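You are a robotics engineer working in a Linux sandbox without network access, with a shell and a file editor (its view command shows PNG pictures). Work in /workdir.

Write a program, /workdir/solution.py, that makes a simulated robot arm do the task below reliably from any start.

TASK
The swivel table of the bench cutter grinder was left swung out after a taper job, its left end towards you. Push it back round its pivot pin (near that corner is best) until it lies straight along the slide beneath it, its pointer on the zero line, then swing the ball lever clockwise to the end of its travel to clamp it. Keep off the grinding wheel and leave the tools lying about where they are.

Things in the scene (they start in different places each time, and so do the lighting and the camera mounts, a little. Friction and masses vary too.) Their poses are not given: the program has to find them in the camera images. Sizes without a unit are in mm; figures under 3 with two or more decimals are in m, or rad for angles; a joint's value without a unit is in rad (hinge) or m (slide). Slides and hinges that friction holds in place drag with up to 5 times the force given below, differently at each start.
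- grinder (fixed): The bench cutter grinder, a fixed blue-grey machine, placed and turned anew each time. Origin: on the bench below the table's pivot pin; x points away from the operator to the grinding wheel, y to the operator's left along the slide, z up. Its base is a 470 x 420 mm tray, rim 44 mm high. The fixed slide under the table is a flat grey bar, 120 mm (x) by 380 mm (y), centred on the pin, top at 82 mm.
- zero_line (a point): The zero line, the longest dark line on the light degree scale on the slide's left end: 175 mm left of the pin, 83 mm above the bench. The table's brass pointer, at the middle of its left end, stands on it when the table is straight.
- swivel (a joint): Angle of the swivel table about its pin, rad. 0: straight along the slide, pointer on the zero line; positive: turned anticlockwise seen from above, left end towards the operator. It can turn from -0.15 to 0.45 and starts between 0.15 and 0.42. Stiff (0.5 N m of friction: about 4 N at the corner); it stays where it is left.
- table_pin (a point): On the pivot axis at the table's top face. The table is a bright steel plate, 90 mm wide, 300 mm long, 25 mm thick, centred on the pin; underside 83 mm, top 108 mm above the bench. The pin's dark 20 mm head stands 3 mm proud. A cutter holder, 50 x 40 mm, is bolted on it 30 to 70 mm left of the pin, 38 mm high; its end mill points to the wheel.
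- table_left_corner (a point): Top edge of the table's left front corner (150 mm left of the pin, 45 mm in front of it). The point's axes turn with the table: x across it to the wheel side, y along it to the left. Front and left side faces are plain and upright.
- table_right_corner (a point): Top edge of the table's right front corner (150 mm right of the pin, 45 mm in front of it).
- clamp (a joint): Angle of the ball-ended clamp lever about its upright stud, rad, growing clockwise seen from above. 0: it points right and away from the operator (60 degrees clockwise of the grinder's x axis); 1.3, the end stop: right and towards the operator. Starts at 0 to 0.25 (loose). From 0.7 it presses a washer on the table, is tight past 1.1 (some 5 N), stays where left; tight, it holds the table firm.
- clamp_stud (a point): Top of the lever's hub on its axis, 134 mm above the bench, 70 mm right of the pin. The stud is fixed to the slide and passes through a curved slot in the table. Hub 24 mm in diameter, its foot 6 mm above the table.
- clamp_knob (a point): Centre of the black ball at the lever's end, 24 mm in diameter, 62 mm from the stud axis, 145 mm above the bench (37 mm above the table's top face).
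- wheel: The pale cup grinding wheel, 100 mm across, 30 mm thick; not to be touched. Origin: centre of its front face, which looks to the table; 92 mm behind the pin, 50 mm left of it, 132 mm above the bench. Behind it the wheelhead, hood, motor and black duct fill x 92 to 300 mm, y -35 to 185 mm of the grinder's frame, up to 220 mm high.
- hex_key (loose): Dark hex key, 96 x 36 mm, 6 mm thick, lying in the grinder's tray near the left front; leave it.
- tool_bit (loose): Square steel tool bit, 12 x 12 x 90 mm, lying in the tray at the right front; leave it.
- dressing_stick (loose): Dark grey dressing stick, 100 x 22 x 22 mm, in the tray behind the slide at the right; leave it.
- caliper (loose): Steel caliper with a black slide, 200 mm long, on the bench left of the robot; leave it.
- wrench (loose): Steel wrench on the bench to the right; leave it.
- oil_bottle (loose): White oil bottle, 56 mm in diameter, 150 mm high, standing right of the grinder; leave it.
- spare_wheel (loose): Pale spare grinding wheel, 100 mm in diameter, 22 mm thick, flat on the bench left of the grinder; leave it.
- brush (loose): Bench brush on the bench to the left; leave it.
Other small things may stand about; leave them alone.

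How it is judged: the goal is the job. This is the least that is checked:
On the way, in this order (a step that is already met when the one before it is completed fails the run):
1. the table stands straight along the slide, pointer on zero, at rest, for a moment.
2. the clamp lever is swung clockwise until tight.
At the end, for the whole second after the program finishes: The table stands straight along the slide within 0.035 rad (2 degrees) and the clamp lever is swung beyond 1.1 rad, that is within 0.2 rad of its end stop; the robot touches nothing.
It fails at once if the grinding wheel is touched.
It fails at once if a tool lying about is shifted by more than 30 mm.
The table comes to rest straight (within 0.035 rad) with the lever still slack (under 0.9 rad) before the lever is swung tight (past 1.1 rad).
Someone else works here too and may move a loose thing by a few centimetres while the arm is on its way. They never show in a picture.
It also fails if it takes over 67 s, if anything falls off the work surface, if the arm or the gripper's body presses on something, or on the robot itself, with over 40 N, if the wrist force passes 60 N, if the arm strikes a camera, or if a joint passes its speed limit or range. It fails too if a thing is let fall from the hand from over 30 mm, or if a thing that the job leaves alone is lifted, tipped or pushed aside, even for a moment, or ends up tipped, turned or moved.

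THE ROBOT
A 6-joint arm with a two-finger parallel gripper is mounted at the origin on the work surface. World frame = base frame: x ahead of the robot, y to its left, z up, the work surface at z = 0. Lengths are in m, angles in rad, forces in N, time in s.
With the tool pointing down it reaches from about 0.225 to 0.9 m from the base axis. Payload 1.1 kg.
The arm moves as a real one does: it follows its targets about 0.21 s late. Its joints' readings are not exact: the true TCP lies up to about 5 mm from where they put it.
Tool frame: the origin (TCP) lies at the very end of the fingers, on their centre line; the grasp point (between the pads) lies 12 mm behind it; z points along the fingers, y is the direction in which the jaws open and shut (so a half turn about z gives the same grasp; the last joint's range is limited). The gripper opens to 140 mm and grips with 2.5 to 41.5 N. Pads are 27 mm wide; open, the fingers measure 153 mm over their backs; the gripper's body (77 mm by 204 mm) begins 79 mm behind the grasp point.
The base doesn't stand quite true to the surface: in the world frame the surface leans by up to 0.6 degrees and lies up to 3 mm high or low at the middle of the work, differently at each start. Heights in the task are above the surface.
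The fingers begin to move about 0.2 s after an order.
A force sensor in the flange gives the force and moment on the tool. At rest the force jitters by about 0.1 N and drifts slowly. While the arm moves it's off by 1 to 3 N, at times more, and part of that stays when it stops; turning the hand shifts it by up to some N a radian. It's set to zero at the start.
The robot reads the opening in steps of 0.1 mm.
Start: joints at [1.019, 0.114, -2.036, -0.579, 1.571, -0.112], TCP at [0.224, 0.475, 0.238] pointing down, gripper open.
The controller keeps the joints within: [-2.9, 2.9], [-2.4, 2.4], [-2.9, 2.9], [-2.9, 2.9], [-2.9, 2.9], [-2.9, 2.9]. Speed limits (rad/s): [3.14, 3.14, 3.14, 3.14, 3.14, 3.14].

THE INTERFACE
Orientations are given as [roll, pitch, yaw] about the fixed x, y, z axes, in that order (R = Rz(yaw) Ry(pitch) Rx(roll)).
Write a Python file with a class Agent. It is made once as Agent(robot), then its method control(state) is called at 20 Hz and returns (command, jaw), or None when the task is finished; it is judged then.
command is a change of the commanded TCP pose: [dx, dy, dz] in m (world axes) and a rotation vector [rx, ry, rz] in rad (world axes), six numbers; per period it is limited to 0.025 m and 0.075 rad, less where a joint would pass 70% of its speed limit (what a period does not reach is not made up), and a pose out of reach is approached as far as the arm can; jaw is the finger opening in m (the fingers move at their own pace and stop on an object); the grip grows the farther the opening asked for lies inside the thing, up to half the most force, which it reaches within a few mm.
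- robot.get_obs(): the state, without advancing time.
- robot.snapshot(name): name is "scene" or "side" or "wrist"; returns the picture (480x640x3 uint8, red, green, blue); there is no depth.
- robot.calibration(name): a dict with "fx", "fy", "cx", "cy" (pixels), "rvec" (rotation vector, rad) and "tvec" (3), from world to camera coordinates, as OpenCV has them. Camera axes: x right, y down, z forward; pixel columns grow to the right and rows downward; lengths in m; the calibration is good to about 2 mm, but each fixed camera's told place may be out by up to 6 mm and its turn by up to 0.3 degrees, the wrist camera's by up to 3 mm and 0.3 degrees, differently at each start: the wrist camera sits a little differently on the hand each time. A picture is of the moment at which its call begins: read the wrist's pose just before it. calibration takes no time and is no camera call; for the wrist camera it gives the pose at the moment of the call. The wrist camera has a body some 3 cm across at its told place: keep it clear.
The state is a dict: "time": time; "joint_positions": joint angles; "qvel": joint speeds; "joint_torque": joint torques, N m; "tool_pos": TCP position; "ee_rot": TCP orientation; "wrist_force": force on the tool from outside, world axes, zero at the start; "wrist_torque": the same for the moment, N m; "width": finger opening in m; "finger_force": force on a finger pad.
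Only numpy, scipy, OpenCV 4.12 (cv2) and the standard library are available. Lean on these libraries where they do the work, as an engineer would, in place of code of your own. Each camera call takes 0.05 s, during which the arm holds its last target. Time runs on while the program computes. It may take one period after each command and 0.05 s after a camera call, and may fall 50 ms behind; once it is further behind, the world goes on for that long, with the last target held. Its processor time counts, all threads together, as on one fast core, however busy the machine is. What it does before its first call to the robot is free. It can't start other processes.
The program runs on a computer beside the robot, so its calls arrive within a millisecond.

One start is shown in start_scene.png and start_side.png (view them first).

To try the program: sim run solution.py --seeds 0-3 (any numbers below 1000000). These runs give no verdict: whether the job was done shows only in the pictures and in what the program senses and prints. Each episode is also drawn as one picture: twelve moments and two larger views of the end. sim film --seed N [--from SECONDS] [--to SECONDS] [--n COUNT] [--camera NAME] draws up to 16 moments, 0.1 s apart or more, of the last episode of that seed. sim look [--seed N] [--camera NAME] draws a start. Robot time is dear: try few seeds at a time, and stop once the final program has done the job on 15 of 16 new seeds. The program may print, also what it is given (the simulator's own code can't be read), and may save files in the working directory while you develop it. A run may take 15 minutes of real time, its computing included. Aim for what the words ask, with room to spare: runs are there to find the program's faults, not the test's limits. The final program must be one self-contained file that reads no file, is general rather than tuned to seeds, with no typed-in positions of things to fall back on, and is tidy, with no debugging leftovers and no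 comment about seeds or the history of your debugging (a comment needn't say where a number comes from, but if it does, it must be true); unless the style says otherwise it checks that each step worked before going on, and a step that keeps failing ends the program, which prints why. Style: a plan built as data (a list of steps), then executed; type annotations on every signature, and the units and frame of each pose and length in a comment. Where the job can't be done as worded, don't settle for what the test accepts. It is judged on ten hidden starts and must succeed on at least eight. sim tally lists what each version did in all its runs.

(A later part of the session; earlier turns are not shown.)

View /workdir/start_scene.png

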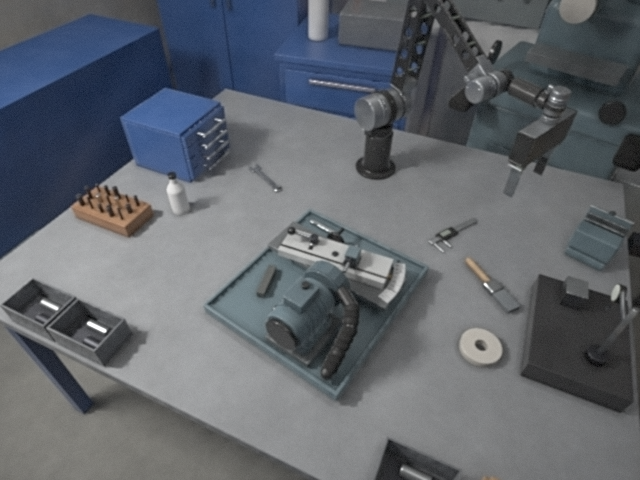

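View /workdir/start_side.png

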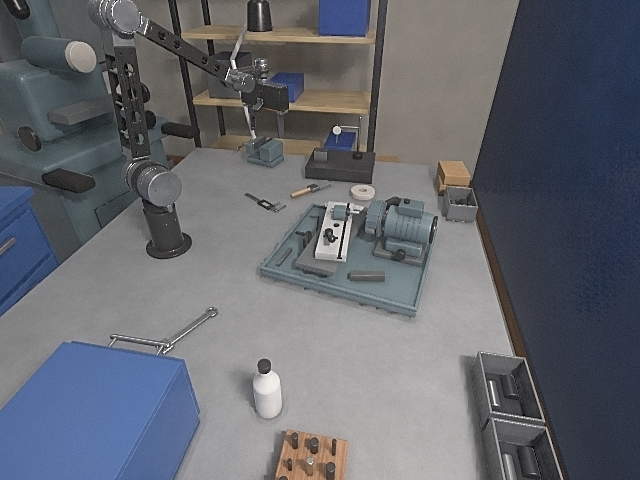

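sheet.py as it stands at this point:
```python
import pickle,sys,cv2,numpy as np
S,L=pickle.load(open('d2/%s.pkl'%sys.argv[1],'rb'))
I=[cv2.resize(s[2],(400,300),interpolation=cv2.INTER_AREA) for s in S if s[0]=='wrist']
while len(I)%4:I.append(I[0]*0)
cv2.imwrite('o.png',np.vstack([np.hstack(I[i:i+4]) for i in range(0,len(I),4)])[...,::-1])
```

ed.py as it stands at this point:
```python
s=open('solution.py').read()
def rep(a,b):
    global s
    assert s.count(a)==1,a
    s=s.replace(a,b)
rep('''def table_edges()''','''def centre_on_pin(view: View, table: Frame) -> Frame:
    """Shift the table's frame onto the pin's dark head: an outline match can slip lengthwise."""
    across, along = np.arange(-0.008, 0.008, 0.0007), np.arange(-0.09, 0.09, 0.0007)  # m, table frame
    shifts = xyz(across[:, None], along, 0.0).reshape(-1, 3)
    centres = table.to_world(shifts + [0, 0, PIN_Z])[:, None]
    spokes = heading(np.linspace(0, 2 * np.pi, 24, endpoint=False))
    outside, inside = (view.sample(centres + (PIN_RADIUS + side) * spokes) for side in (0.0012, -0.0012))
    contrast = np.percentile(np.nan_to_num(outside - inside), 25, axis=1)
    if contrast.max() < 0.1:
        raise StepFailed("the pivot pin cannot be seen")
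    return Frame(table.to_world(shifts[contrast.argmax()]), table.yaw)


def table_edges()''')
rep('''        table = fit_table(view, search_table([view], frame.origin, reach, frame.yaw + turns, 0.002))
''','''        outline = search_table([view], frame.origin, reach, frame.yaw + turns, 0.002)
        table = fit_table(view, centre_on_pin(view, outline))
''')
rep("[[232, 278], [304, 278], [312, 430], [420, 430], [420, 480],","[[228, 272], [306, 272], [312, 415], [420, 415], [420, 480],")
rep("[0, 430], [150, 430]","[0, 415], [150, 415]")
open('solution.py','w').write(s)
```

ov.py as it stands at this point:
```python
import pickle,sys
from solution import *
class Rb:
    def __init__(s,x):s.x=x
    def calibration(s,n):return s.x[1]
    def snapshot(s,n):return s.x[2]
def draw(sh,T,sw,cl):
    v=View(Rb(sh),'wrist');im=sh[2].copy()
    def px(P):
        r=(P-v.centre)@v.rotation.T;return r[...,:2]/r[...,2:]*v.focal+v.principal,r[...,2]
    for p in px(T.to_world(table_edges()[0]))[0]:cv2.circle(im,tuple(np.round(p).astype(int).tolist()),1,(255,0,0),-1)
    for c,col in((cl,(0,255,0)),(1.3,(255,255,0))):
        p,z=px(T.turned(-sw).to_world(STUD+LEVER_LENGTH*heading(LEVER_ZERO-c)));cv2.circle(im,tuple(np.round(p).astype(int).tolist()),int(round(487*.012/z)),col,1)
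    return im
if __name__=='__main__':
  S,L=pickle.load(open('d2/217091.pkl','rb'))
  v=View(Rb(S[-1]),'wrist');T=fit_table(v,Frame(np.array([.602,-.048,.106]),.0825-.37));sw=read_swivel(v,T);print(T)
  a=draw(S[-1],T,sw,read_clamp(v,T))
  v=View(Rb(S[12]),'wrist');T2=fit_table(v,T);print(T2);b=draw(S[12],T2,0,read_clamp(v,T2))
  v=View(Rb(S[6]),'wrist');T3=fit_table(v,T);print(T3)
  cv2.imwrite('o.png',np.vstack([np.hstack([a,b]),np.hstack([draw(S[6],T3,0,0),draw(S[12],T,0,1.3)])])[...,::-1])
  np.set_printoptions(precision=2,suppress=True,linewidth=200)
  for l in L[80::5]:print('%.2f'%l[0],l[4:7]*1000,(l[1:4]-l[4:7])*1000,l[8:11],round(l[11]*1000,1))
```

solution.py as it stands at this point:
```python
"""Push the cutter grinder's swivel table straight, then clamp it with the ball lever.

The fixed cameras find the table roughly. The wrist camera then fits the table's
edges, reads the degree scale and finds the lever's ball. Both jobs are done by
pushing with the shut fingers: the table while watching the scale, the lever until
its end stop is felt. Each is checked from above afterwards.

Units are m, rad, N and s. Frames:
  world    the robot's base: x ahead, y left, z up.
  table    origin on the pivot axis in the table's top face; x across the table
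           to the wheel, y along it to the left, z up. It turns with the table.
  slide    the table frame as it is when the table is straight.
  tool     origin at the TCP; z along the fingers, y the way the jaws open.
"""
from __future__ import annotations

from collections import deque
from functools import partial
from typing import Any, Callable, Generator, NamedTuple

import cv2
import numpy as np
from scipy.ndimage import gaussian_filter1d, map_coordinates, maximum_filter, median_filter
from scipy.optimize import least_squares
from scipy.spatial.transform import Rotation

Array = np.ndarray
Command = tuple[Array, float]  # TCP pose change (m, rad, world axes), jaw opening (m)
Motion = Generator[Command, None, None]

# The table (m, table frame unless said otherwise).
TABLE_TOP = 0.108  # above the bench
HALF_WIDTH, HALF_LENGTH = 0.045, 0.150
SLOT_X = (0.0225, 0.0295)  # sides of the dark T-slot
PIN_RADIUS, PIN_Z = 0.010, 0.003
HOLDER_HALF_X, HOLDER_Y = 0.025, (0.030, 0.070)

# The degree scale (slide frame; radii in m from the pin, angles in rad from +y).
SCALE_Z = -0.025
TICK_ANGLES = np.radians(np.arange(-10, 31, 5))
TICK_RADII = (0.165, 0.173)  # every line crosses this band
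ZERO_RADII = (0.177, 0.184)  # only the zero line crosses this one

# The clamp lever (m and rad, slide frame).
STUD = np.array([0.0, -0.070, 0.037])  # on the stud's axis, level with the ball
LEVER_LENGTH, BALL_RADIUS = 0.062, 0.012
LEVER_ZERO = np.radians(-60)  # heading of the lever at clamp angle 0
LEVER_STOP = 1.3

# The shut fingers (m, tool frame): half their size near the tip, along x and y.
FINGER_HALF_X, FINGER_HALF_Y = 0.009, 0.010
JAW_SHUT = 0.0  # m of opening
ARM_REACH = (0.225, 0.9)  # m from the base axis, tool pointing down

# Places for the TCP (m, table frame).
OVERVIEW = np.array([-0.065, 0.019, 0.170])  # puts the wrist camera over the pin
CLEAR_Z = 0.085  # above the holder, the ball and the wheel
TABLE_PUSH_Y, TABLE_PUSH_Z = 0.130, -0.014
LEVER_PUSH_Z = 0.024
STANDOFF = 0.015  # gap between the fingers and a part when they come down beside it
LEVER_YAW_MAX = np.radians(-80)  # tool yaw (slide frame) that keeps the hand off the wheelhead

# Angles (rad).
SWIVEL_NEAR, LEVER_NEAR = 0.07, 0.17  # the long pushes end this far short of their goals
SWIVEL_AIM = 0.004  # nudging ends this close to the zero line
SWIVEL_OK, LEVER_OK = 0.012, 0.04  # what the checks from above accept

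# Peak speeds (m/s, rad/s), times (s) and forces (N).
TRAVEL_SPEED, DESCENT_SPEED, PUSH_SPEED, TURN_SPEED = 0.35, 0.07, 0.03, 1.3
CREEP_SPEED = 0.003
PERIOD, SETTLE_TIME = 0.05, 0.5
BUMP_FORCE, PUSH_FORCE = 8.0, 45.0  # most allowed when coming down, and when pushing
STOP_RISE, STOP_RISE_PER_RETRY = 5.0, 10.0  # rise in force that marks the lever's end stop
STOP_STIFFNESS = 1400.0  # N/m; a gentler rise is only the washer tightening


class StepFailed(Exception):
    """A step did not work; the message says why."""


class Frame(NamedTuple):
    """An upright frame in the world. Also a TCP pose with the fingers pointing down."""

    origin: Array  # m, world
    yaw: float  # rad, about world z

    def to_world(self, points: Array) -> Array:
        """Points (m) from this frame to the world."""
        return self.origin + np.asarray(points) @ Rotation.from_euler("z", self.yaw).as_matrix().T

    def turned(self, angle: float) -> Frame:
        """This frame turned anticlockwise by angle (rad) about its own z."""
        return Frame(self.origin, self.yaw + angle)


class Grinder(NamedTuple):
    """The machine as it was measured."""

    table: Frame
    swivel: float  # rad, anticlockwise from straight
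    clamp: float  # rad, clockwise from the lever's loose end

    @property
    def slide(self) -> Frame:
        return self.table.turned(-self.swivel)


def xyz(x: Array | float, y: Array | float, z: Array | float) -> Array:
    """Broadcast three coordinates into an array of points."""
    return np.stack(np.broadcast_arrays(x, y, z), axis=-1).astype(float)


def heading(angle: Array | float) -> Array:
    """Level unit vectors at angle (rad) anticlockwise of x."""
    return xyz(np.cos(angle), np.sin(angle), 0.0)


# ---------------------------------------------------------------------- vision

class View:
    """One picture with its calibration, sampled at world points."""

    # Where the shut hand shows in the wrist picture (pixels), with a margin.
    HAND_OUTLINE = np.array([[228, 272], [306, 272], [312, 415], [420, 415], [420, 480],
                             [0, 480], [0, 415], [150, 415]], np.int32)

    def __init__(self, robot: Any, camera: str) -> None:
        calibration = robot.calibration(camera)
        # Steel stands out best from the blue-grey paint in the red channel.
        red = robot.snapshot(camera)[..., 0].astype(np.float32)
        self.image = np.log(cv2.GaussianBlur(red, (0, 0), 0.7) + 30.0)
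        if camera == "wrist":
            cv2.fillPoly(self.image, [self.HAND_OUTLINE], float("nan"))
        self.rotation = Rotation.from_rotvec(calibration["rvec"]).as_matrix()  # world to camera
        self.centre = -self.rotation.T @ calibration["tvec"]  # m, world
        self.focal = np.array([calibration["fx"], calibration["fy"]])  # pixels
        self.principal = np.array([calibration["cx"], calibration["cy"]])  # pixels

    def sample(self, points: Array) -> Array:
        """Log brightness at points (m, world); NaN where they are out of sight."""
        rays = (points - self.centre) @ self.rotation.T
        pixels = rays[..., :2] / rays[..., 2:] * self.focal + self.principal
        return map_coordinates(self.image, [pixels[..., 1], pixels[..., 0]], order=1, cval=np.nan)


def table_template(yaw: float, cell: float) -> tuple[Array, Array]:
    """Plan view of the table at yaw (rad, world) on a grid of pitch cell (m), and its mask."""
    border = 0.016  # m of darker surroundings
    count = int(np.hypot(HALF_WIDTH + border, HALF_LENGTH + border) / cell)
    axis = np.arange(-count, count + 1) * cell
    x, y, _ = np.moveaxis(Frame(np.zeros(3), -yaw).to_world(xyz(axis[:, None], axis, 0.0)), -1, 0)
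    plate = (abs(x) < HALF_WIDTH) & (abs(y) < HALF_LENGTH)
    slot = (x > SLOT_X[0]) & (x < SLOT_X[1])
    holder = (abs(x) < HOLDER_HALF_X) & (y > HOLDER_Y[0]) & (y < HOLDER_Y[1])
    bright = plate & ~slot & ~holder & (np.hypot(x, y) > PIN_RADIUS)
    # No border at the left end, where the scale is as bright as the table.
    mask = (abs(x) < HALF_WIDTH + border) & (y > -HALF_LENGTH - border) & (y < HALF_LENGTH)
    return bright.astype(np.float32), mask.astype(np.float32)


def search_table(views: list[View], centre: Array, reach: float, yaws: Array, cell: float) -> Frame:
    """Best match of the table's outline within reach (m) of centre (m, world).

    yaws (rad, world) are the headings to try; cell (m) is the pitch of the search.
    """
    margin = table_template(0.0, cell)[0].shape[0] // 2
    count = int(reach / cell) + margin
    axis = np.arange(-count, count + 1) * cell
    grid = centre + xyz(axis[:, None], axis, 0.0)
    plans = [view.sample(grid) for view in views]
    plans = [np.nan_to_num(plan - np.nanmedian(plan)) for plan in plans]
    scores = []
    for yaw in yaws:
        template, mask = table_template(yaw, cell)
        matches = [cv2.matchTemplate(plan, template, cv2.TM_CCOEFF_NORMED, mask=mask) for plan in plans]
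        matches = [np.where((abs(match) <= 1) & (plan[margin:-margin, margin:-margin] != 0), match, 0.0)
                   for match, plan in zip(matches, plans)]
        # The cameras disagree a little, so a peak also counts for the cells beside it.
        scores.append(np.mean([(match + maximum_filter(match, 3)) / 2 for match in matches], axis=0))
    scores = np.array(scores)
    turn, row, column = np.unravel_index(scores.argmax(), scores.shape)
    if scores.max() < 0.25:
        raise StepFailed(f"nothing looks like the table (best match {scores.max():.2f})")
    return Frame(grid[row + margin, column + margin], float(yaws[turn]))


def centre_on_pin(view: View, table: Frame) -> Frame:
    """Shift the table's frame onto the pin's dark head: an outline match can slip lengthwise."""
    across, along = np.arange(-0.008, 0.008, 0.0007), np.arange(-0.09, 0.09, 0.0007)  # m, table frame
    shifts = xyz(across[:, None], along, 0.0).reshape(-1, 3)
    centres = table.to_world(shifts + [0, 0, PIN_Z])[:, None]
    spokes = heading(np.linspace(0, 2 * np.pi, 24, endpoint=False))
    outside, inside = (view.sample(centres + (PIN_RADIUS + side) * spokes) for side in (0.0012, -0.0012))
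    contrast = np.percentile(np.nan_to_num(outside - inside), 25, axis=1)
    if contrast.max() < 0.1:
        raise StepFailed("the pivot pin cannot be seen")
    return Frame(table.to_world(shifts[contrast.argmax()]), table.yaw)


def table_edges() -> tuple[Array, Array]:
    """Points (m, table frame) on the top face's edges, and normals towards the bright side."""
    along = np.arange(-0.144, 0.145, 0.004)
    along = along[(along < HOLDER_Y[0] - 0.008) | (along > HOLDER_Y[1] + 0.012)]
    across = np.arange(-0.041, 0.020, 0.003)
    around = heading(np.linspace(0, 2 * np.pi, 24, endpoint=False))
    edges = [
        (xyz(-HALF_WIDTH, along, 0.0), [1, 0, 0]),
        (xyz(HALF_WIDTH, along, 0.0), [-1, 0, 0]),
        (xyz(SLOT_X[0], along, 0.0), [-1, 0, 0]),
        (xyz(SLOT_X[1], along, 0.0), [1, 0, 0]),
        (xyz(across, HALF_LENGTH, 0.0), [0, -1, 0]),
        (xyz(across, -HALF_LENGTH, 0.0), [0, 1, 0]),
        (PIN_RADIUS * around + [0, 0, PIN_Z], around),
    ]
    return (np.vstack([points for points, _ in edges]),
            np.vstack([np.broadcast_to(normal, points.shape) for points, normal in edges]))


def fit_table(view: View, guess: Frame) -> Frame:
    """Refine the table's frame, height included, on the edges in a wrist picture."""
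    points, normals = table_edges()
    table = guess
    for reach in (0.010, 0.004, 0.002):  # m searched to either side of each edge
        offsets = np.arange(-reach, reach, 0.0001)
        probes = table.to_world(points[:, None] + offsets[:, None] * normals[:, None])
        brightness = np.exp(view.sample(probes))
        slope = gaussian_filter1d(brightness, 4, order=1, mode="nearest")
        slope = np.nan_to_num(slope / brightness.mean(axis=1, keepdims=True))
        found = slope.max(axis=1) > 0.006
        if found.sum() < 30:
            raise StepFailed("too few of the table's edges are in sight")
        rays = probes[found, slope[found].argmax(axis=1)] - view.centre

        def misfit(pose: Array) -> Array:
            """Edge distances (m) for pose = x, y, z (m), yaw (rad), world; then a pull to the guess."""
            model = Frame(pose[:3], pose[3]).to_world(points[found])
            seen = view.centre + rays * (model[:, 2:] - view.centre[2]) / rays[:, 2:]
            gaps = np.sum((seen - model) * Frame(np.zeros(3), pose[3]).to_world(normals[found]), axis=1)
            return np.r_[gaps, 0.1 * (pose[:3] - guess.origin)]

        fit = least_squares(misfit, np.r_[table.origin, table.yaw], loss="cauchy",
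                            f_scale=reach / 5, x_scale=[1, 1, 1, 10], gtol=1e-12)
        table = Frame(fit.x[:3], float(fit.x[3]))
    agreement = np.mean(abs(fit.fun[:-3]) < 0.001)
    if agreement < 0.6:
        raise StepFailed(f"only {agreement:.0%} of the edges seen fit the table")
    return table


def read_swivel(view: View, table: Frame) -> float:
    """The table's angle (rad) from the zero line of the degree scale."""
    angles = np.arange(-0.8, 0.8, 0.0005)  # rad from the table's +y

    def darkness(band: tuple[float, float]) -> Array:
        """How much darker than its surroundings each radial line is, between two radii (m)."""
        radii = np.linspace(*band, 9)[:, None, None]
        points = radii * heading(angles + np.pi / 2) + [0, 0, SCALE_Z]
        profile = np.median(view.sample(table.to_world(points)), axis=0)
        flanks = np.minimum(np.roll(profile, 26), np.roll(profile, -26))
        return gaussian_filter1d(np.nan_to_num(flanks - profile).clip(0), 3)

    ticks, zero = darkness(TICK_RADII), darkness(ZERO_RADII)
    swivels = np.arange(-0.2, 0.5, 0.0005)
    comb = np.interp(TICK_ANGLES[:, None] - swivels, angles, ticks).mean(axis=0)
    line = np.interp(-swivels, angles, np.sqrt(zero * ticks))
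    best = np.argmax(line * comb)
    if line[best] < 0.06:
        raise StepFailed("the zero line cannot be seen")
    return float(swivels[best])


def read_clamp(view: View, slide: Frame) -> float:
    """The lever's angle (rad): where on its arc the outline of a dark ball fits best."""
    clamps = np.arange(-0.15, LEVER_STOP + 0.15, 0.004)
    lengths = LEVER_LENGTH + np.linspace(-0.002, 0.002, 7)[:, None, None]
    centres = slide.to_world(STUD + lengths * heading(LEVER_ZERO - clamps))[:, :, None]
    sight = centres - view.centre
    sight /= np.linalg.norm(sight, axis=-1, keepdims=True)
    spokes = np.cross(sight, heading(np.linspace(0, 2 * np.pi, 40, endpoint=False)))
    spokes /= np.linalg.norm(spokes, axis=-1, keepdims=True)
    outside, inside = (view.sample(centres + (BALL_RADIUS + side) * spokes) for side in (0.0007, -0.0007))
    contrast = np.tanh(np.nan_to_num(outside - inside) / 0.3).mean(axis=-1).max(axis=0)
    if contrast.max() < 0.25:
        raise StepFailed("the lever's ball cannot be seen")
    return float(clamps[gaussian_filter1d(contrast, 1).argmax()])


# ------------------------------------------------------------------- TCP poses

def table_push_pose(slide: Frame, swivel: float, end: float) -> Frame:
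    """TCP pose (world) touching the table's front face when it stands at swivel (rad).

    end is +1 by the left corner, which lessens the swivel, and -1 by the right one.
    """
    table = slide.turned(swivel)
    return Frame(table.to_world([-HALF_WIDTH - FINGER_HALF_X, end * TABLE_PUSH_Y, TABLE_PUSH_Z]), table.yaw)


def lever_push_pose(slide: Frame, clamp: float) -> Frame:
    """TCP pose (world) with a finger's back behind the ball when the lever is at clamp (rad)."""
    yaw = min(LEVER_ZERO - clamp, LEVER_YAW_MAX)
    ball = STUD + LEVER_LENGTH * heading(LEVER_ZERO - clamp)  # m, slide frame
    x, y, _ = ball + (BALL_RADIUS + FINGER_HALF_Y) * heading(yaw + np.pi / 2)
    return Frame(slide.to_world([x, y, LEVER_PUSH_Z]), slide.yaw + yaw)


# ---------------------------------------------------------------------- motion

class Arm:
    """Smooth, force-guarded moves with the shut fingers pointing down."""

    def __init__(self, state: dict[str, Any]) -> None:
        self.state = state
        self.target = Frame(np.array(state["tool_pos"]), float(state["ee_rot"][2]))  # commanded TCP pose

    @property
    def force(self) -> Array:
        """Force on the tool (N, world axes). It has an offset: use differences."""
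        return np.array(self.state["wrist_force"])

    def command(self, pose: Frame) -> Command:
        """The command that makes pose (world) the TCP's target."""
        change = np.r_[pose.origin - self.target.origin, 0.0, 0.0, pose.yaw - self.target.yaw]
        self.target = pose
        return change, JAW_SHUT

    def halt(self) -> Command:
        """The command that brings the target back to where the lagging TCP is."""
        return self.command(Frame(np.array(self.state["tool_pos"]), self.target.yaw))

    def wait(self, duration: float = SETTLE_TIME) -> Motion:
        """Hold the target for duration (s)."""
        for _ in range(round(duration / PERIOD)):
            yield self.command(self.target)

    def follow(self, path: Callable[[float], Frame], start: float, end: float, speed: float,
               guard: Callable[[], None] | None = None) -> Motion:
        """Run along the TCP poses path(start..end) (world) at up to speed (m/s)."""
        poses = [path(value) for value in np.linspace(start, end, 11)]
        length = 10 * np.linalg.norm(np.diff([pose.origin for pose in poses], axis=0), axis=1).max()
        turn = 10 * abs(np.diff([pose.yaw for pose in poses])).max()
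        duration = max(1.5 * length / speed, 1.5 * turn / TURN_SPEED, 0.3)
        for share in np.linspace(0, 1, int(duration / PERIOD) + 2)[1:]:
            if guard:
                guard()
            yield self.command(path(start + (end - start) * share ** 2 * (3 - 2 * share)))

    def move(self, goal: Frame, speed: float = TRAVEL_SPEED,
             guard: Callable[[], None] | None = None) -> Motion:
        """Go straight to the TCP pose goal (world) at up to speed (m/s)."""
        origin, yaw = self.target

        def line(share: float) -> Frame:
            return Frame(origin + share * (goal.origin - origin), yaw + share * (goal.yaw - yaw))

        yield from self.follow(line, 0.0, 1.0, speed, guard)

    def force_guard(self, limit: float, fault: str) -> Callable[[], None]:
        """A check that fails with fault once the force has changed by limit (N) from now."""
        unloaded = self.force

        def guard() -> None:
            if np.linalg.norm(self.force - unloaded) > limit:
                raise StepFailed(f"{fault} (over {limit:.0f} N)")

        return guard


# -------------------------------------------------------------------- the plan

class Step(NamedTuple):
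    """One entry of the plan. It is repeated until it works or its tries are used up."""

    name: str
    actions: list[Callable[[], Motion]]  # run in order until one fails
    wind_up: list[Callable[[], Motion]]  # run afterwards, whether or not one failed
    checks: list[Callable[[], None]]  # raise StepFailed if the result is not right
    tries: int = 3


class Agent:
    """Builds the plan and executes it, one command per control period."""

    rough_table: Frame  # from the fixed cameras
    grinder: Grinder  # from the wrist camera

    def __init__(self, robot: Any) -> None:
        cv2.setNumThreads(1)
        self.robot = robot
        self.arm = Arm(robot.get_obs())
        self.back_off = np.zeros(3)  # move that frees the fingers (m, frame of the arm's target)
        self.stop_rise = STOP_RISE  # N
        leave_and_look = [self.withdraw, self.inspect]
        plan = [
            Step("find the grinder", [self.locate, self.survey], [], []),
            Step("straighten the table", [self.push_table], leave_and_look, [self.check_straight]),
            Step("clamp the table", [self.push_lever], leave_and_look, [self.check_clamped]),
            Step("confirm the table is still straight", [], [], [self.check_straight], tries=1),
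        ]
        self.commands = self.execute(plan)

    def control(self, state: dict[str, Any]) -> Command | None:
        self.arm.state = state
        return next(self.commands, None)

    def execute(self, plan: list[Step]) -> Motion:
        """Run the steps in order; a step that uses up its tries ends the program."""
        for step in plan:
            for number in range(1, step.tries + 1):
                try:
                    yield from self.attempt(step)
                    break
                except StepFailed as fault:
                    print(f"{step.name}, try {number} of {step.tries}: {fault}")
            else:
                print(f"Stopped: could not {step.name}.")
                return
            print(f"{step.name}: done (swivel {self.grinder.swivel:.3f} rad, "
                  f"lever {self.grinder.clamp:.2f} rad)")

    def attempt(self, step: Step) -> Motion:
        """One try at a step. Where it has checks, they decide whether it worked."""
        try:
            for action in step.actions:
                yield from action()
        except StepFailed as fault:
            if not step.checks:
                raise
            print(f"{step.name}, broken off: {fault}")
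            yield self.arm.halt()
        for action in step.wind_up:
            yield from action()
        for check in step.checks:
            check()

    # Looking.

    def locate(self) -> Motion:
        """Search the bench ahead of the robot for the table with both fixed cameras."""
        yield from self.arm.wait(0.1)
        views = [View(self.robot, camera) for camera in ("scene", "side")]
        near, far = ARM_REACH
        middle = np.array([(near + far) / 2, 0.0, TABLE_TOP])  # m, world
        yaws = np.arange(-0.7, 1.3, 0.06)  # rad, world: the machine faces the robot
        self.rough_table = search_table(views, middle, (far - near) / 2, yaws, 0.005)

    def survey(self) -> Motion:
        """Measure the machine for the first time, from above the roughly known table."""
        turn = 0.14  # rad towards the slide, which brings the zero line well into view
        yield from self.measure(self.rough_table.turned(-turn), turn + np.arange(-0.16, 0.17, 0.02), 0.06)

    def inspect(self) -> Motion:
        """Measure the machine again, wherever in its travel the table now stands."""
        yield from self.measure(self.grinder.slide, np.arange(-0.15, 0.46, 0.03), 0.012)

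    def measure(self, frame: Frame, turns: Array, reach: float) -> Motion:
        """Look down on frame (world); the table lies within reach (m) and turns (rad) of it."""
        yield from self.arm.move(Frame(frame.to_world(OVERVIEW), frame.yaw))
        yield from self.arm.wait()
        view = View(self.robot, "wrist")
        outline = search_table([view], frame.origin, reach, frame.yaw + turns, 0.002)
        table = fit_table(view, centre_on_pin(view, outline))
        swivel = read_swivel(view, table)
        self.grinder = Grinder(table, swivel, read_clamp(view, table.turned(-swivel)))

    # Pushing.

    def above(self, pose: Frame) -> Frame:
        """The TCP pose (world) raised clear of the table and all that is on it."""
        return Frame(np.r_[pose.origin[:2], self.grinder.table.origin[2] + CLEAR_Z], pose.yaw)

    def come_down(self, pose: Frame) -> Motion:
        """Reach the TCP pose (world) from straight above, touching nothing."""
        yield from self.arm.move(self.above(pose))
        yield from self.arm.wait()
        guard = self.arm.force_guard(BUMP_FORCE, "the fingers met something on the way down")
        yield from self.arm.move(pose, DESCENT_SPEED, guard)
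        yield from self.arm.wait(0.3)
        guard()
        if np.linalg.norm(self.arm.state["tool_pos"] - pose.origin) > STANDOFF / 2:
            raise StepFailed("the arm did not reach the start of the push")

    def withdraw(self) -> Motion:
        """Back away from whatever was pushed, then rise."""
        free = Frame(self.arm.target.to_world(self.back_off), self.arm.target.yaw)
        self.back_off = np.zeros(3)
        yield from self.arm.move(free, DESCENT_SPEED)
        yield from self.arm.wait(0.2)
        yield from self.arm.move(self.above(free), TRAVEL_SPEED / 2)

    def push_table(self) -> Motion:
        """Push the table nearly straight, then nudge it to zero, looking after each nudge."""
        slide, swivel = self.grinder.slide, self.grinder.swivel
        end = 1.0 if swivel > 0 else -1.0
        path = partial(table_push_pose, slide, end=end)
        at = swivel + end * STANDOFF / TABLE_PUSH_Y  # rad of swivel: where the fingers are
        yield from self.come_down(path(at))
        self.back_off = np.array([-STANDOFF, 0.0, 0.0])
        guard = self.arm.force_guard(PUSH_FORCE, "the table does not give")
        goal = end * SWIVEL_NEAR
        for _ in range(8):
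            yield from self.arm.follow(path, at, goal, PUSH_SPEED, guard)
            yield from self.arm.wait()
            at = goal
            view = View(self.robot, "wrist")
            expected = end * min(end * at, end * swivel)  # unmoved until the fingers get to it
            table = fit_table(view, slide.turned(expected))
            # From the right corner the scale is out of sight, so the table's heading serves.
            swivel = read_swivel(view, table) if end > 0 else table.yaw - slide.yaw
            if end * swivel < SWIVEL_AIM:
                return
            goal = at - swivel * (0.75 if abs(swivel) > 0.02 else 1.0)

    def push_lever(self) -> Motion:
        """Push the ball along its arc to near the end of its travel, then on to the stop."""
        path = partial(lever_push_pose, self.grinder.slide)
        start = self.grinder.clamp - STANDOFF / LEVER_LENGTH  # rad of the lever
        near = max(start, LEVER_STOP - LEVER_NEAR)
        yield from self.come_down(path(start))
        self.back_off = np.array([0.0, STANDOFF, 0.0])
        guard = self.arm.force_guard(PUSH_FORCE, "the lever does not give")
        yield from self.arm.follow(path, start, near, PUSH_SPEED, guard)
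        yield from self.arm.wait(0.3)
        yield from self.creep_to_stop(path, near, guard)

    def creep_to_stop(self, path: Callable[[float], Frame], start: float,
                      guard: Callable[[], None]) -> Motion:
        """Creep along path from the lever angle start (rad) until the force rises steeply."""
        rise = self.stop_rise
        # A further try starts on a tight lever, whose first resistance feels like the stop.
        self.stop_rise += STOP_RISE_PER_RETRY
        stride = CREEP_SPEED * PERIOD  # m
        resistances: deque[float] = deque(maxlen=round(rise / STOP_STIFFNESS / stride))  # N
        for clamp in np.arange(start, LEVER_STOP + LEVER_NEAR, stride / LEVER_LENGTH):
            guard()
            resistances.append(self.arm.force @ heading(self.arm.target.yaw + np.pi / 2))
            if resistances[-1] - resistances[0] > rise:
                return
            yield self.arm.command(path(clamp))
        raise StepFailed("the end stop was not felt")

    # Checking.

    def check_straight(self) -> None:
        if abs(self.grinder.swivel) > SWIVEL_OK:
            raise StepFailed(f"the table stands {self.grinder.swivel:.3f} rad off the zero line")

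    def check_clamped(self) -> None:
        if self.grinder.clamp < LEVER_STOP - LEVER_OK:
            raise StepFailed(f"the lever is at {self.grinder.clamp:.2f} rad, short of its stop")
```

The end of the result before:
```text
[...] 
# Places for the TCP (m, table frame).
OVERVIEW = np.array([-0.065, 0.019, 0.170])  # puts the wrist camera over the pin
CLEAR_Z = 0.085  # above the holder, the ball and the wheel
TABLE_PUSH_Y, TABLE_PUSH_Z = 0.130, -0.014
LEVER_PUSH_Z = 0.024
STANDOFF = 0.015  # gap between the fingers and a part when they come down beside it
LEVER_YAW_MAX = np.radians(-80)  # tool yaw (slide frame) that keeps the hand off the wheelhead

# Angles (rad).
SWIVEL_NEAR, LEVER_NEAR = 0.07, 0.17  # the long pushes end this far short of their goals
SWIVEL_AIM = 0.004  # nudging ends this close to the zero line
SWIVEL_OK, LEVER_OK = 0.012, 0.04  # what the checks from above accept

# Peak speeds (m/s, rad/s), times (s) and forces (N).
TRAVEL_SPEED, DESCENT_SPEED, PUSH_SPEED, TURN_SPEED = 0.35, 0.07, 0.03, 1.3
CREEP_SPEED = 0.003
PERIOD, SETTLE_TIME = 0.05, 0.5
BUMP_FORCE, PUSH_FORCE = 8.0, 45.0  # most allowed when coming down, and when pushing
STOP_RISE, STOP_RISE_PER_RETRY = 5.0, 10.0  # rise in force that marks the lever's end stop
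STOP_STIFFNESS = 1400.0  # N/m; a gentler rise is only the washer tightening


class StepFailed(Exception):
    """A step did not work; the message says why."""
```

```bash
cd /workdir; sed -i 's/, median_filter//' solution.py; sed 's/^            if end \* swivel < SWIVEL_AIM:/            print("T",at,swivel,table.yaw-slide.yaw,table.origin-slide.origin)\n&/' solution.py | cat - tail.py > dbg.py; sim run dbg.py --seeds 206 | tee r.txt; python3 sheet.py $(awk '/ id /{print $2}' r.txt)
```

View /workdir/o.png

```text
seed 206: ran (47.68 s, 1.18 s of it while the program computed)
  peaks (forces smoothed over 0.04 s; joint_speed as a share of its limit): {'wrist_N': 11.24, 'joint_speed': 0.37}
  printed:
    find the grinder: done (swivel 0.390 rad, lever 0.03 rad)
    T 0.07 0.06150000000000022 0.054424168617358264 [ 0.00071161 -0.00271517  0.0093189 ]
    T 0.02387499999999984 0.024000000000000188 0.014463680615476093 [ 0.00090019 -0.00430768  0.01590253]
    T 0.0058749999999997 0.006000000000000172 -0.0023383164716758997 [ 0.00113134 -0.00395581  0.01426629]
    T -0.00012500000000047196 0.0010000000000001674 -0.008220608988965053 [ 0.00107345 -0.00411279  0.0149772 ]
    straighten the table, try 1 of 3: the table stands -0.012 rad off the zero line
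    T -0.07 -0.011671580080947042 -0.011671580080947042 [-0.00090078  0.00057821  0.0006019 ]
    T -0.058328419919052965 -0.011440323520309645 -0.011440323520309645 [-0.00154488  0.00069285  0.00903222]
    T -0.04688809639874332 -0.0109855929244983 -0.0109855929244983 [-0.00149424  0.00070975  0.00906268]
    T -0.03590250347424502 -0.008130717773715643 -0.008130717773715643 [-0.00128447  0.00060987  0.00877393]
    T -0.027771785700529378 0.002157591917645807 0.002157591917645807 [-0.00137234  0.00063317  0.00966955]
    straighten the table: done (swivel 0.006 rad, lever 0.03 rad)
    clamp the table: done (swivel 0.006 rad, lever 1.29 rad)
    confirm the table is still straight: done (swivel 0.006 rad, lever 1.29 rad)
    id 256280
seed 206 drawn, picture: /workdir/pics/film_35_206.png
1 run
```

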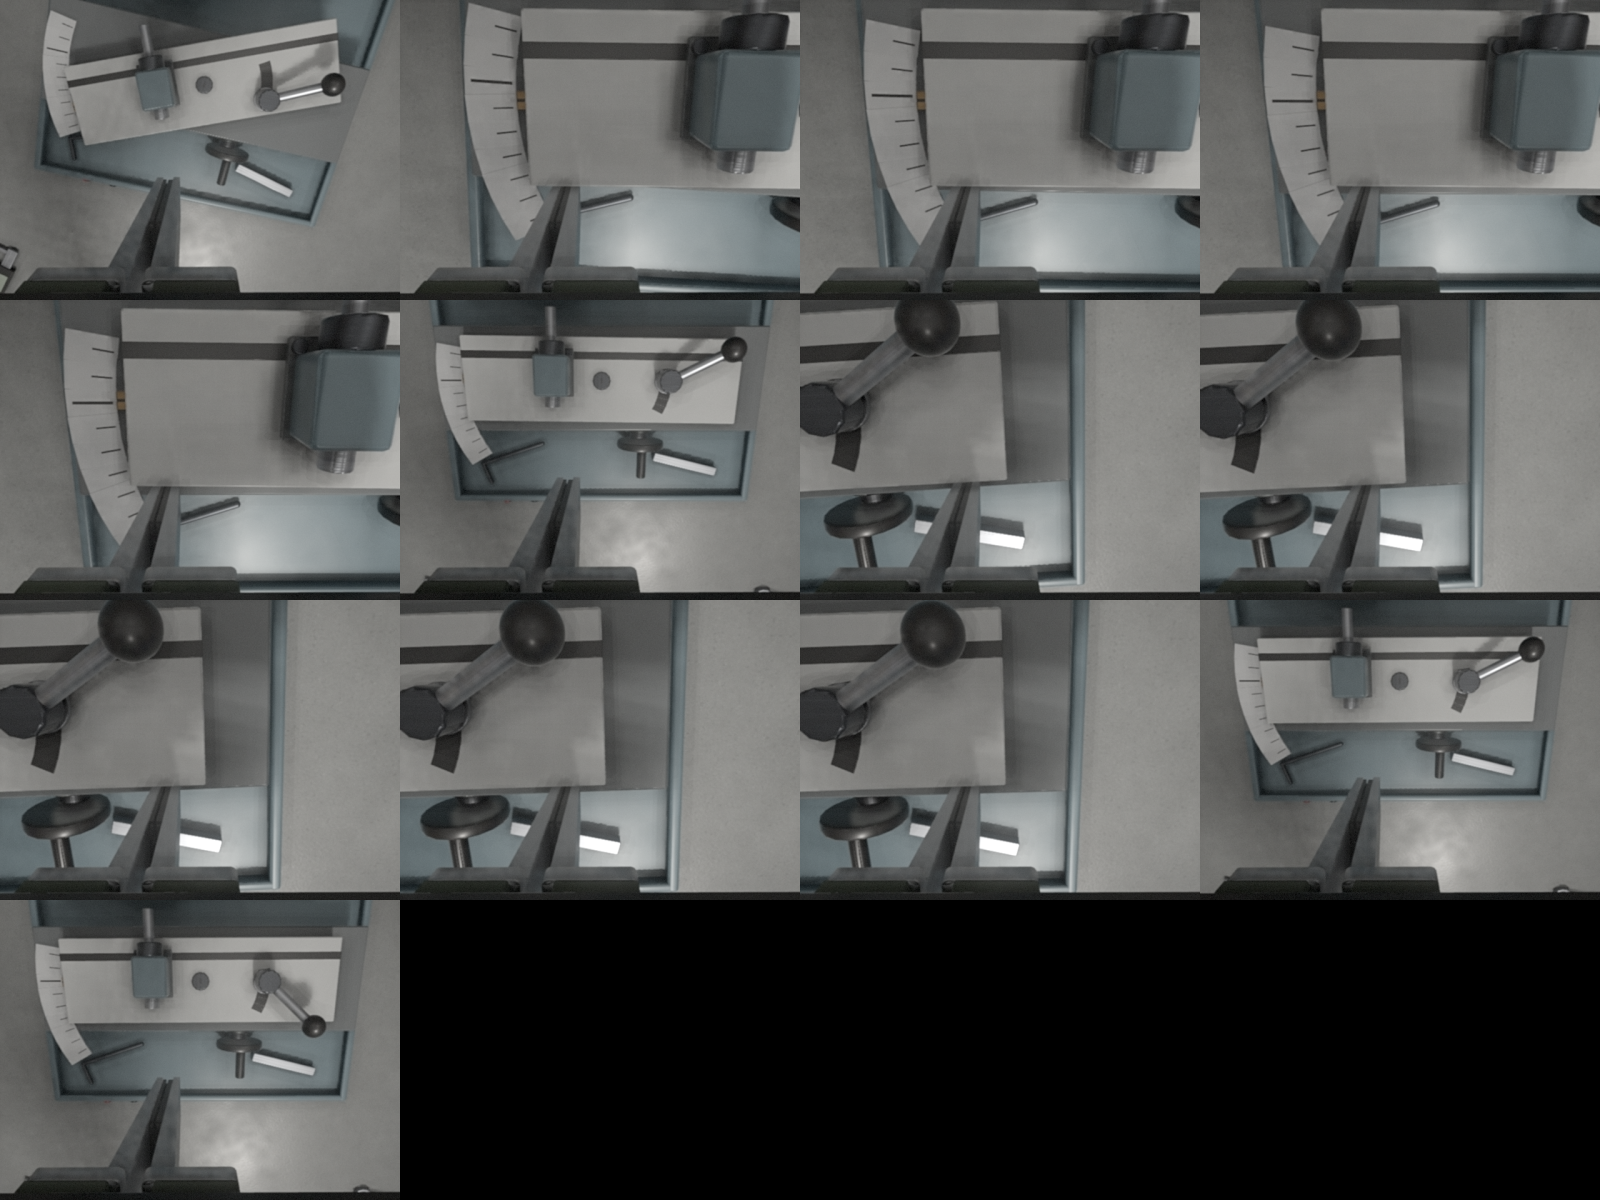

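```bash
cd /workdir; cat > ed.py <<'E'
s=open('solution.py').read()
def rep(a,b):
    global s
    assert s.count(a)==1,a
    s=s.replace(a,b)
rep('''def fit_table(view: View, guess: Frame) -> Frame:
    """Refine the table's frame, height included, on the edges in a wrist picture."""
    points, normals = table_edges()
''','''def fit_table(view: View, guess: Frame, keep_height: bool = False) -> Frame:
    """Refine the table's frame (world) on the edges in a wrist picture.

    keep_height is for close views, which show too little of the table to give its height.
    """
    points, normals = table_edges()
    pull = np.array([0.1, 0.1, 100.0 if keep_height else 0.1])
''')
rep("0.1 * (pose[:3]","pull * (pose[:3]")
rep("slide.turned(expected))","slide.turned(expected), keep_height=True)")
open('solution.py','w').write(s)
E
grep -q keep_height solution.py || python3 ed.py
cat > o4.py <<'E'
from ov import *
import glob
for f in sorted(glob.glob('d2/*')):
    if '2002' in f:continue
    S,L=pickle.load(open(f,'rb'))
    r=search_table([View(Rb(s),s[0]) for s in S[:2]],np.array([.5625,0,.108]),.3375,np.arange(-.7,1.3,.06),.005)
    v=View(Rb(S[2]),'wrist');T=fit_table(v,centre_on_pin(v,search_table([v],r.origin,.06,r.yaw+np.arange(-.16,.17,.02),.002)));sl=T.turned(-read_swivel(v,T));print(f)
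    for sh in S[3:]:
        l=L[np.searchsorted(L[:,0],sh[3])-1];v=View(Rb(sh),'wrist')
        if l[6]>.2:print('  overhead %.4f'%read_swivel(v,fit_table(v,sl)));break
        o=[]
        for d in(-.04,0,.04):
            t=fit_table(v,Frame(sl.origin,l[7]+d),True);o.append('%.4f (%.4f, dz %.1f)'%(read_swivel(v,t),t.yaw-sl.yaw,1000*(t.origin-sl.origin)[2]))
        print('  ',*o)
E
python3 o4.py
```

```text
d2/191718.pkl
   0.0670 (0.0670, dz 0.0) 0.0670 (0.0670, dz 0.0) 0.0675 (0.0671, dz 0.0)
   0.0180 (0.0181, dz 0.0) 0.0180 (0.0177, dz 0.0) 0.0180 (0.0182, dz 0.0)
   -0.0005 (-0.0002, dz 0.0) 0.0000 (0.0000, dz 0.0) -0.0005 (-0.0004, dz 0.0)
  overhead -0.0005
d2/206474.pkl
   -0.0495 (-0.0486, dz 0.0) -0.0495 (-0.0487, dz 0.0) -0.0495 (-0.0483, dz 0.0)
  overhead -0.0495
d2/234635.pkl
   0.0610 (0.0615, dz 0.0) 0.0610 (0.0614, dz 0.0) 0.0605 (0.0613, dz 0.0)
   0.0145 (0.0156, dz 0.0) 0.0145 (0.0157, dz 0.0) 0.0145 (0.0157, dz 0.0)
   -0.0015 (-0.0004, dz 0.0) -0.0015 (-0.0004, dz 0.0) -0.0015 (-0.0004, dz 0.0)
  overhead 0.0000
d2/237037.pkl
   0.0750 (0.0738, dz 0.0) 0.0750 (0.0738, dz 0.0) 0.0750 (0.0739, dz 0.0)
   0.0170 (0.0157, dz 0.0) 0.0170 (0.0158, dz 0.0) 0.0170 (0.0160, dz 0.0)
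   0.0015 (0.0003, dz 0.0) 0.0015 (0.0002, dz 0.0) 0.0015 (0.0003, dz 0.0)
   -0.0035 (-0.0043, dz 0.0) -0.0035 (-0.0047, dz 0.0) -0.0035 (-0.0045, dz 0.0)
  overhead -0.0005
d2/243275.pkl
   0.0410 (0.0411, dz 0.0) 0.0410 (0.0411, dz 0.0) 0.0410 (0.0412, dz 0.0)
   0.0095 (0.0101, dz 0.0) 0.0095 (0.0101, dz 0.0) 0.0095 (0.0100, dz 0.0)
   -0.0030 (-0.0026, dz 0.0) -0.0030 (-0.0024, dz 0.0) -0.0030 (-0.0025, dz 0.0)
  overhead -0.0005
d2/256280.pkl
   0.0560 (0.0560, dz 0.0) 0.0560 (0.0559, dz 0.0) 0.0560 (0.0561, dz 0.0)
   0.0105 (0.0107, dz 0.0) 0.0105 (0.0107, dz 0.0) 0.0105 (0.0107, dz 0.0)
   -0.0075 (-0.0074, dz 0.0) -0.0075 (-0.0073, dz 0.0) -0.0075 (-0.0072, dz 0.0)
   -0.0135 (-0.0131, dz 0.0) -0.0135 (-0.0132, dz 0.0) -0.0135 (-0.0131, dz 0.0)
  overhead -0.0125
```

```bash
cd /workdir; sim run solution.py --seeds 300-307 | tee a.txt | grep -v -e printed -e confirm -e drawn; if ! grep -q -e Stopped -e Traceback a.txt; then sim run solution.py --seeds 308-315 | tee b.txt | grep -v -e printed -e confirm -e drawn; fi
python3 - <<'E'
import glob,cv2,numpy as np
I=[cv2.resize(cv2.imread(f)[675:1025,:600],(480,280),interpolation=cv2.INTER_AREA) for s in range(300,316) for f in glob.glob(f'pics/film_*_{s}.png')]
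while len(I)%4:I.append(I[0]*0)
cv2.imwrite('o.png',np.vstack([np.hstack(I[i:i+4]) for i in range(0,len(I),4)]))
E
```

View /workdir/o.png

```text
seed 300: ran (33.86 s, 0.71 s of it while the program computed)
  peaks (forces smoothed over 0.04 s; joint_speed as a share of its limit): {'wrist_N': 9.54, 'joint_speed': 0.36}
    find the grinder: done (swivel 0.353 rad, lever 0.21 rad)
    straighten the table: done (swivel 0.001 rad, lever 0.20 rad)
    clamp the table: done (swivel 0.001 rad, lever 1.29 rad)
seed 301: ran (33.63 s, 0.98 s of it while the program computed)
  peaks (forces smoothed over 0.04 s; joint_speed as a share of its limit): {'wrist_N': 10.76, 'joint_speed': 0.38}
    find the grinder: done (swivel 0.387 rad, lever 0.18 rad)
    straighten the table: done (swivel 0.002 rad, lever 0.18 rad)
    clamp the table: done (swivel 0.001 rad, lever 1.29 rad)
seed 302: ran (33.3 s, 0.7 s of it while the program computed)
  peaks (forces smoothed over 0.04 s; joint_speed as a share of its limit): {'wrist_N': 10.41, 'joint_speed': 0.37}
    find the grinder: done (swivel 0.202 rad, lever 0.06 rad)
    straighten the table: done (swivel 0.002 rad, lever 0.06 rad)
    clamp the table: done (swivel 0.002 rad, lever 1.30 rad)
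seed 303: ran (36.22 s, 0.77 s of it while the program computed)
  peaks (forces smoothed over 0.04 s; joint_speed as a share of its limit): {'wrist_N': 11.29, 'joint_speed': 0.36}
    find the grinder: done (swivel 0.370 rad, lever 0.03 rad)
    straighten the table: done (swivel -0.000 rad, lever 0.03 rad)
    clamp the table: done (swivel 0.001 rad, lever 1.31 rad)
seed 304: ran (32.85 s, 0.6 s of it while the program computed)
  peaks (forces smoothed over 0.04 s; joint_speed as a share of its limit): {'wrist_N': 11.79, 'joint_speed': 0.36}
    find the grinder: done (swivel 0.206 rad, lever 0.20 rad)
    straighten the table: done (swivel 0.002 rad, lever 0.20 rad)
    clamp the table: done (swivel 0.002 rad, lever 1.29 rad)
seed 305: ran (32.47 s, 0.72 s of it while the program computed)
  peaks (forces smoothed over 0.04 s; joint_speed as a share of its limit): {'wrist_N': 10.91, 'joint_speed': 0.37}
    find the grinder: done (swivel 0.170 rad, lever 0.15 rad)
    straighten the table: done (swivel 0.001 rad, lever 0.15 rad)
    clamp the table: done (swivel 0.001 rad, lever 1.29 rad)
seed 306: ran (34.06 s, 0.71 s of it while the program computed)
  peaks (forces smoothed over 0.04 s; joint_speed as a share of its limit): {'wrist_N': 13.0, 'joint_speed': 0.37}
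    find the grinder: done (swivel 0.412 rad, lever 0.21 rad)
    straighten the table: done (swivel 0.002 rad, lever 0.22 rad)
    clamp the table: done (swivel 0.001 rad, lever 1.29 rad)
seed 307: ran (35.01 s, 0.76 s of it while the program computed)
  peaks (forces smoothed over 0.04 s; joint_speed as a share of its limit): {'wrist_N': 11.38, 'joint_speed': 0.37}
    find the grinder: done (swivel 0.212 rad, lever 0.03 rad)
    straighten the table: done (swivel 0.002 rad, lever 0.03 rad)
    clamp the table: done (swivel 0.002 rad, lever 1.29 rad)
8 run
seed 308: ran (34.36 s, 0.66 s of it while the program computed)
  peaks (forces smoothed over 0.04 s; joint_speed as a share of its limit): {'wrist_N': 11.49, 'joint_speed': 0.37}
    find the grinder: done (swivel 0.218 rad, lever 0.02 rad)
    straighten the table: done (swivel 0.001 rad, lever 0.02 rad)
    clamp the table: done (swivel 0.001 rad, lever 1.30 rad)
seed 309: ran (33.54 s, 0.74 s of it while the program computed)
  peaks (forces smoothed over 0.04 s; joint_speed as a share of its limit): {'wrist_N': 11.33, 'joint_speed': 0.36}
    find the grinder: done (swivel 0.191 rad, lever 0.03 rad)
    straighten the table: done (swivel 0.003 rad, lever 0.04 rad)
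    clamp the table: done (swivel 0.002 rad, lever 1.29 rad)
seed 310: ran (33.18 s, 0.73 s of it while the program computed)
  peaks (forces smoothed over 0.04 s; joint_speed as a share of its limit): {'wrist_N': 10.49, 'joint_speed': 0.37}
    find the grinder: done (swivel 0.218 rad, lever 0.05 rad)
    straighten the table: done (swivel -0.000 rad, lever 0.05 rad)
    clamp the table: done (swivel -0.001 rad, lever 1.30 rad)
seed 311: ran (32.54 s, 0.74 s of it while the program computed)
  peaks (forces smoothed over 0.04 s; joint_speed as a share of its limit): {'wrist_N': 11.26, 'joint_speed': 0.37}
    find the grinder: done (swivel 0.187 rad, lever 0.20 rad)
    straighten the table: done (swivel 0.000 rad, lever 0.20 rad)
    clamp the table: done (swivel -0.001 rad, lever 1.30 rad)
seed 312: ran (34.59 s, 0.69 s of it while the program computed)
  peaks (forces smoothed over 0.04 s; joint_speed as a share of its limit): {'wrist_N': 10.35, 'joint_speed': 0.37}
    find the grinder: done (swivel 0.413 rad, lever 0.19 rad)
    straighten the table: done (swivel -0.000 rad, lever 0.19 rad)
    clamp the table: done (swivel 0.000 rad, lever 1.29 rad)
seed 313: ran (34.99 s, 0.64 s of it while the program computed)
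  peaks (forces smoothed over 0.04 s; joint_speed as a share of its limit): {'wrist_N': 12.61, 'joint_speed': 0.37}
    find the grinder: done (swivel 0.315 rad, lever 0.08 rad)
    straighten the table: done (swivel -0.001 rad, lever 0.08 rad)
    clamp the table: done (swivel -0.000 rad, lever 1.30 rad)
seed 314: ran (33.47 s, 1.02 s of it while the program computed)
  peaks (forces smoothed over 0.04 s; joint_speed as a share of its limit): {'wrist_N': 10.89, 'joint_speed': 0.37}
    find the grinder: done (swivel 0.185 rad, lever 0.07 rad)
    straighten the table: done (swivel 0.001 rad, lever 0.07 rad)
    clamp the table: done (swivel 0.001 rad, lever 1.30 rad)
seed 315: ran (33.4 s, 0.75 s of it while the program computed)
  peaks (forces smoothed over 0.04 s; joint_speed as a share of its limit): {'wrist_N': 12.87, 'joint_speed': 0.36}
    find the grinder: done (swivel 0.384 rad, lever 0.15 rad)
    straighten the table: done (swivel 0.001 rad, lever 0.15 rad)
    clamp the table: done (swivel 0.001 rad, lever 1.29 rad)
8 run
```

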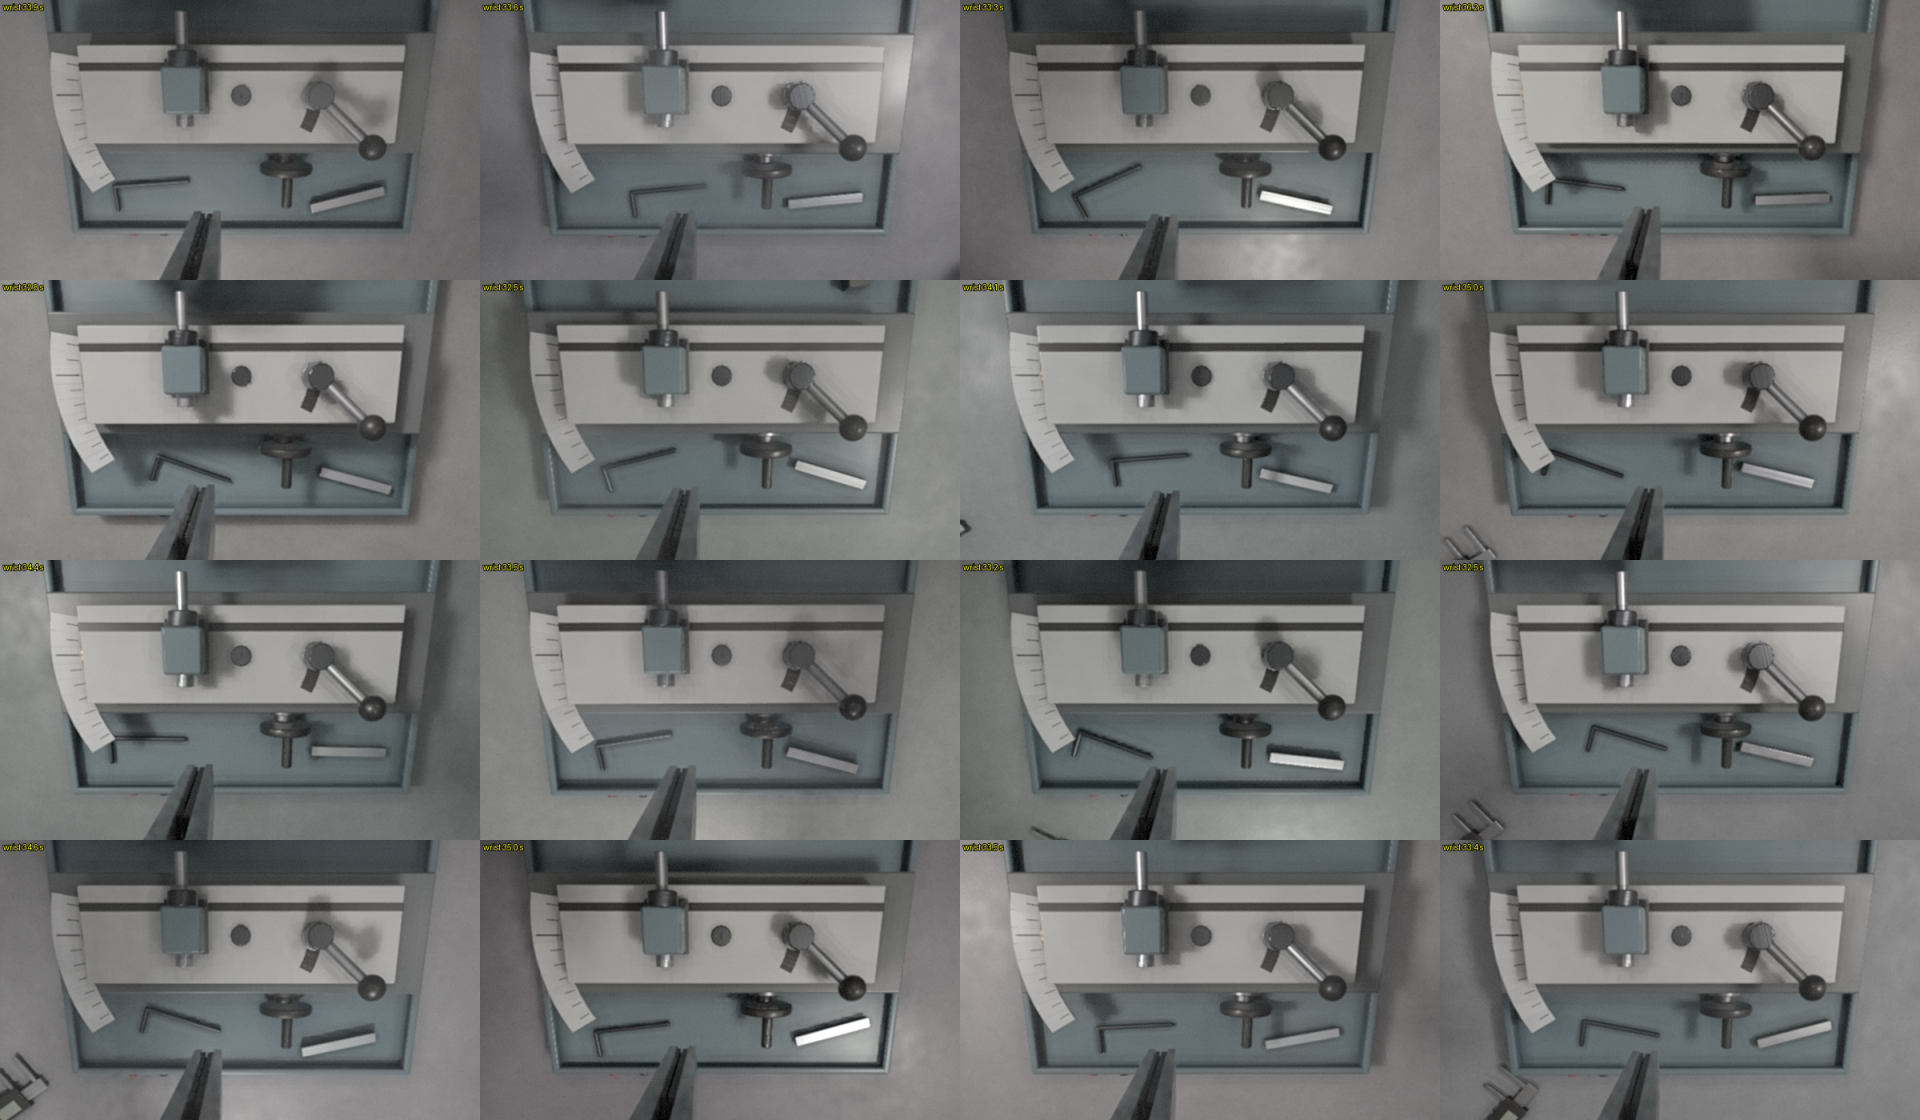

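```bash
cd /workdir; grep -c "still straight: done" a.txt b.txt; rm -rf d0 d1 d2 __pycache__ probe.py v.py m.py off.py ov.py o2.py o3.py o4.py ed.py fl.py sheet.py tail.py inj.py dbg.py o.png r.txt a.txt b.txt; ls; grep -n -i -e seed -e 'print(' -e 'open(' solution.py; sim tally
```

```text
a.txt:8
b.txt:8
pics
solution.py
start_scene.png
start_side.png
418:                    print(f"{step.name}, try {number} of {step.tries}: {fault}")
420:                print(f"Stopped: could not {step.name}.")
422:            print(f"{step.name}: done (swivel {self.grinder.swivel:.3f} rad, "
433:            print(f"{step.name}, broken off: {fault}")
version 1, probe.py: 6 runs, on seeds 0-5; peak wrist force 0 N, highest fall 0 mm, largest shift of a thing to be left alone 0 mm
version 2, probe.py: 3 runs, on seeds 0-2; peak wrist force 0 N, highest fall 0 mm, largest shift of a thing to be left alone 0 mm
version 3, dbg.py: 2 runs, on seeds 0-1; peak wrist force 52 N, highest fall 0 mm, largest shift of a thing to be left alone 0 mm
version 4, dbg.py: 4 runs, on seeds 2-5; peak wrist force 12 N, highest fall 0 mm, largest shift of a thing to be left alone 0 mm
version 5, dbg.py: 1 runs, on seeds 6; peak wrist force 11 N, highest fall 0 mm, largest shift of a thing to be left alone 0 mm
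version 6, dbg.py: 1 runs, on seeds 6; peak wrist force 11 N, highest fall 0 mm, largest shift of a thing to be left alone 0 mm
version 7, solution.py: 8 runs, on seeds 100-107; peak wrist force 12 N, highest fall 0 mm, largest shift of a thing to be left alone 0 mm
version 8, dbg.py: 1 runs, on seeds 102; peak wrist force 0 N, highest fall 0 mm, largest shift of a thing to be left alone 0 mm
version 9, solution.py: 8 runs, on seeds 200-207; peak wrist force 13 N, highest fall 0 mm, largest shift of a thing to be left alone 0 mm
version 10, dbg.py: 1 runs, on seeds 206; peak wrist force 11 N, highest fall 0 mm, largest shift of a thing to be left alone 0 mm
version 11, solution.py as it stands: 16 runs, on seeds 300-315; peak wrist force 13 N, highest fall 0 mm, largest shift of a thing to be left alone 0 mm
```

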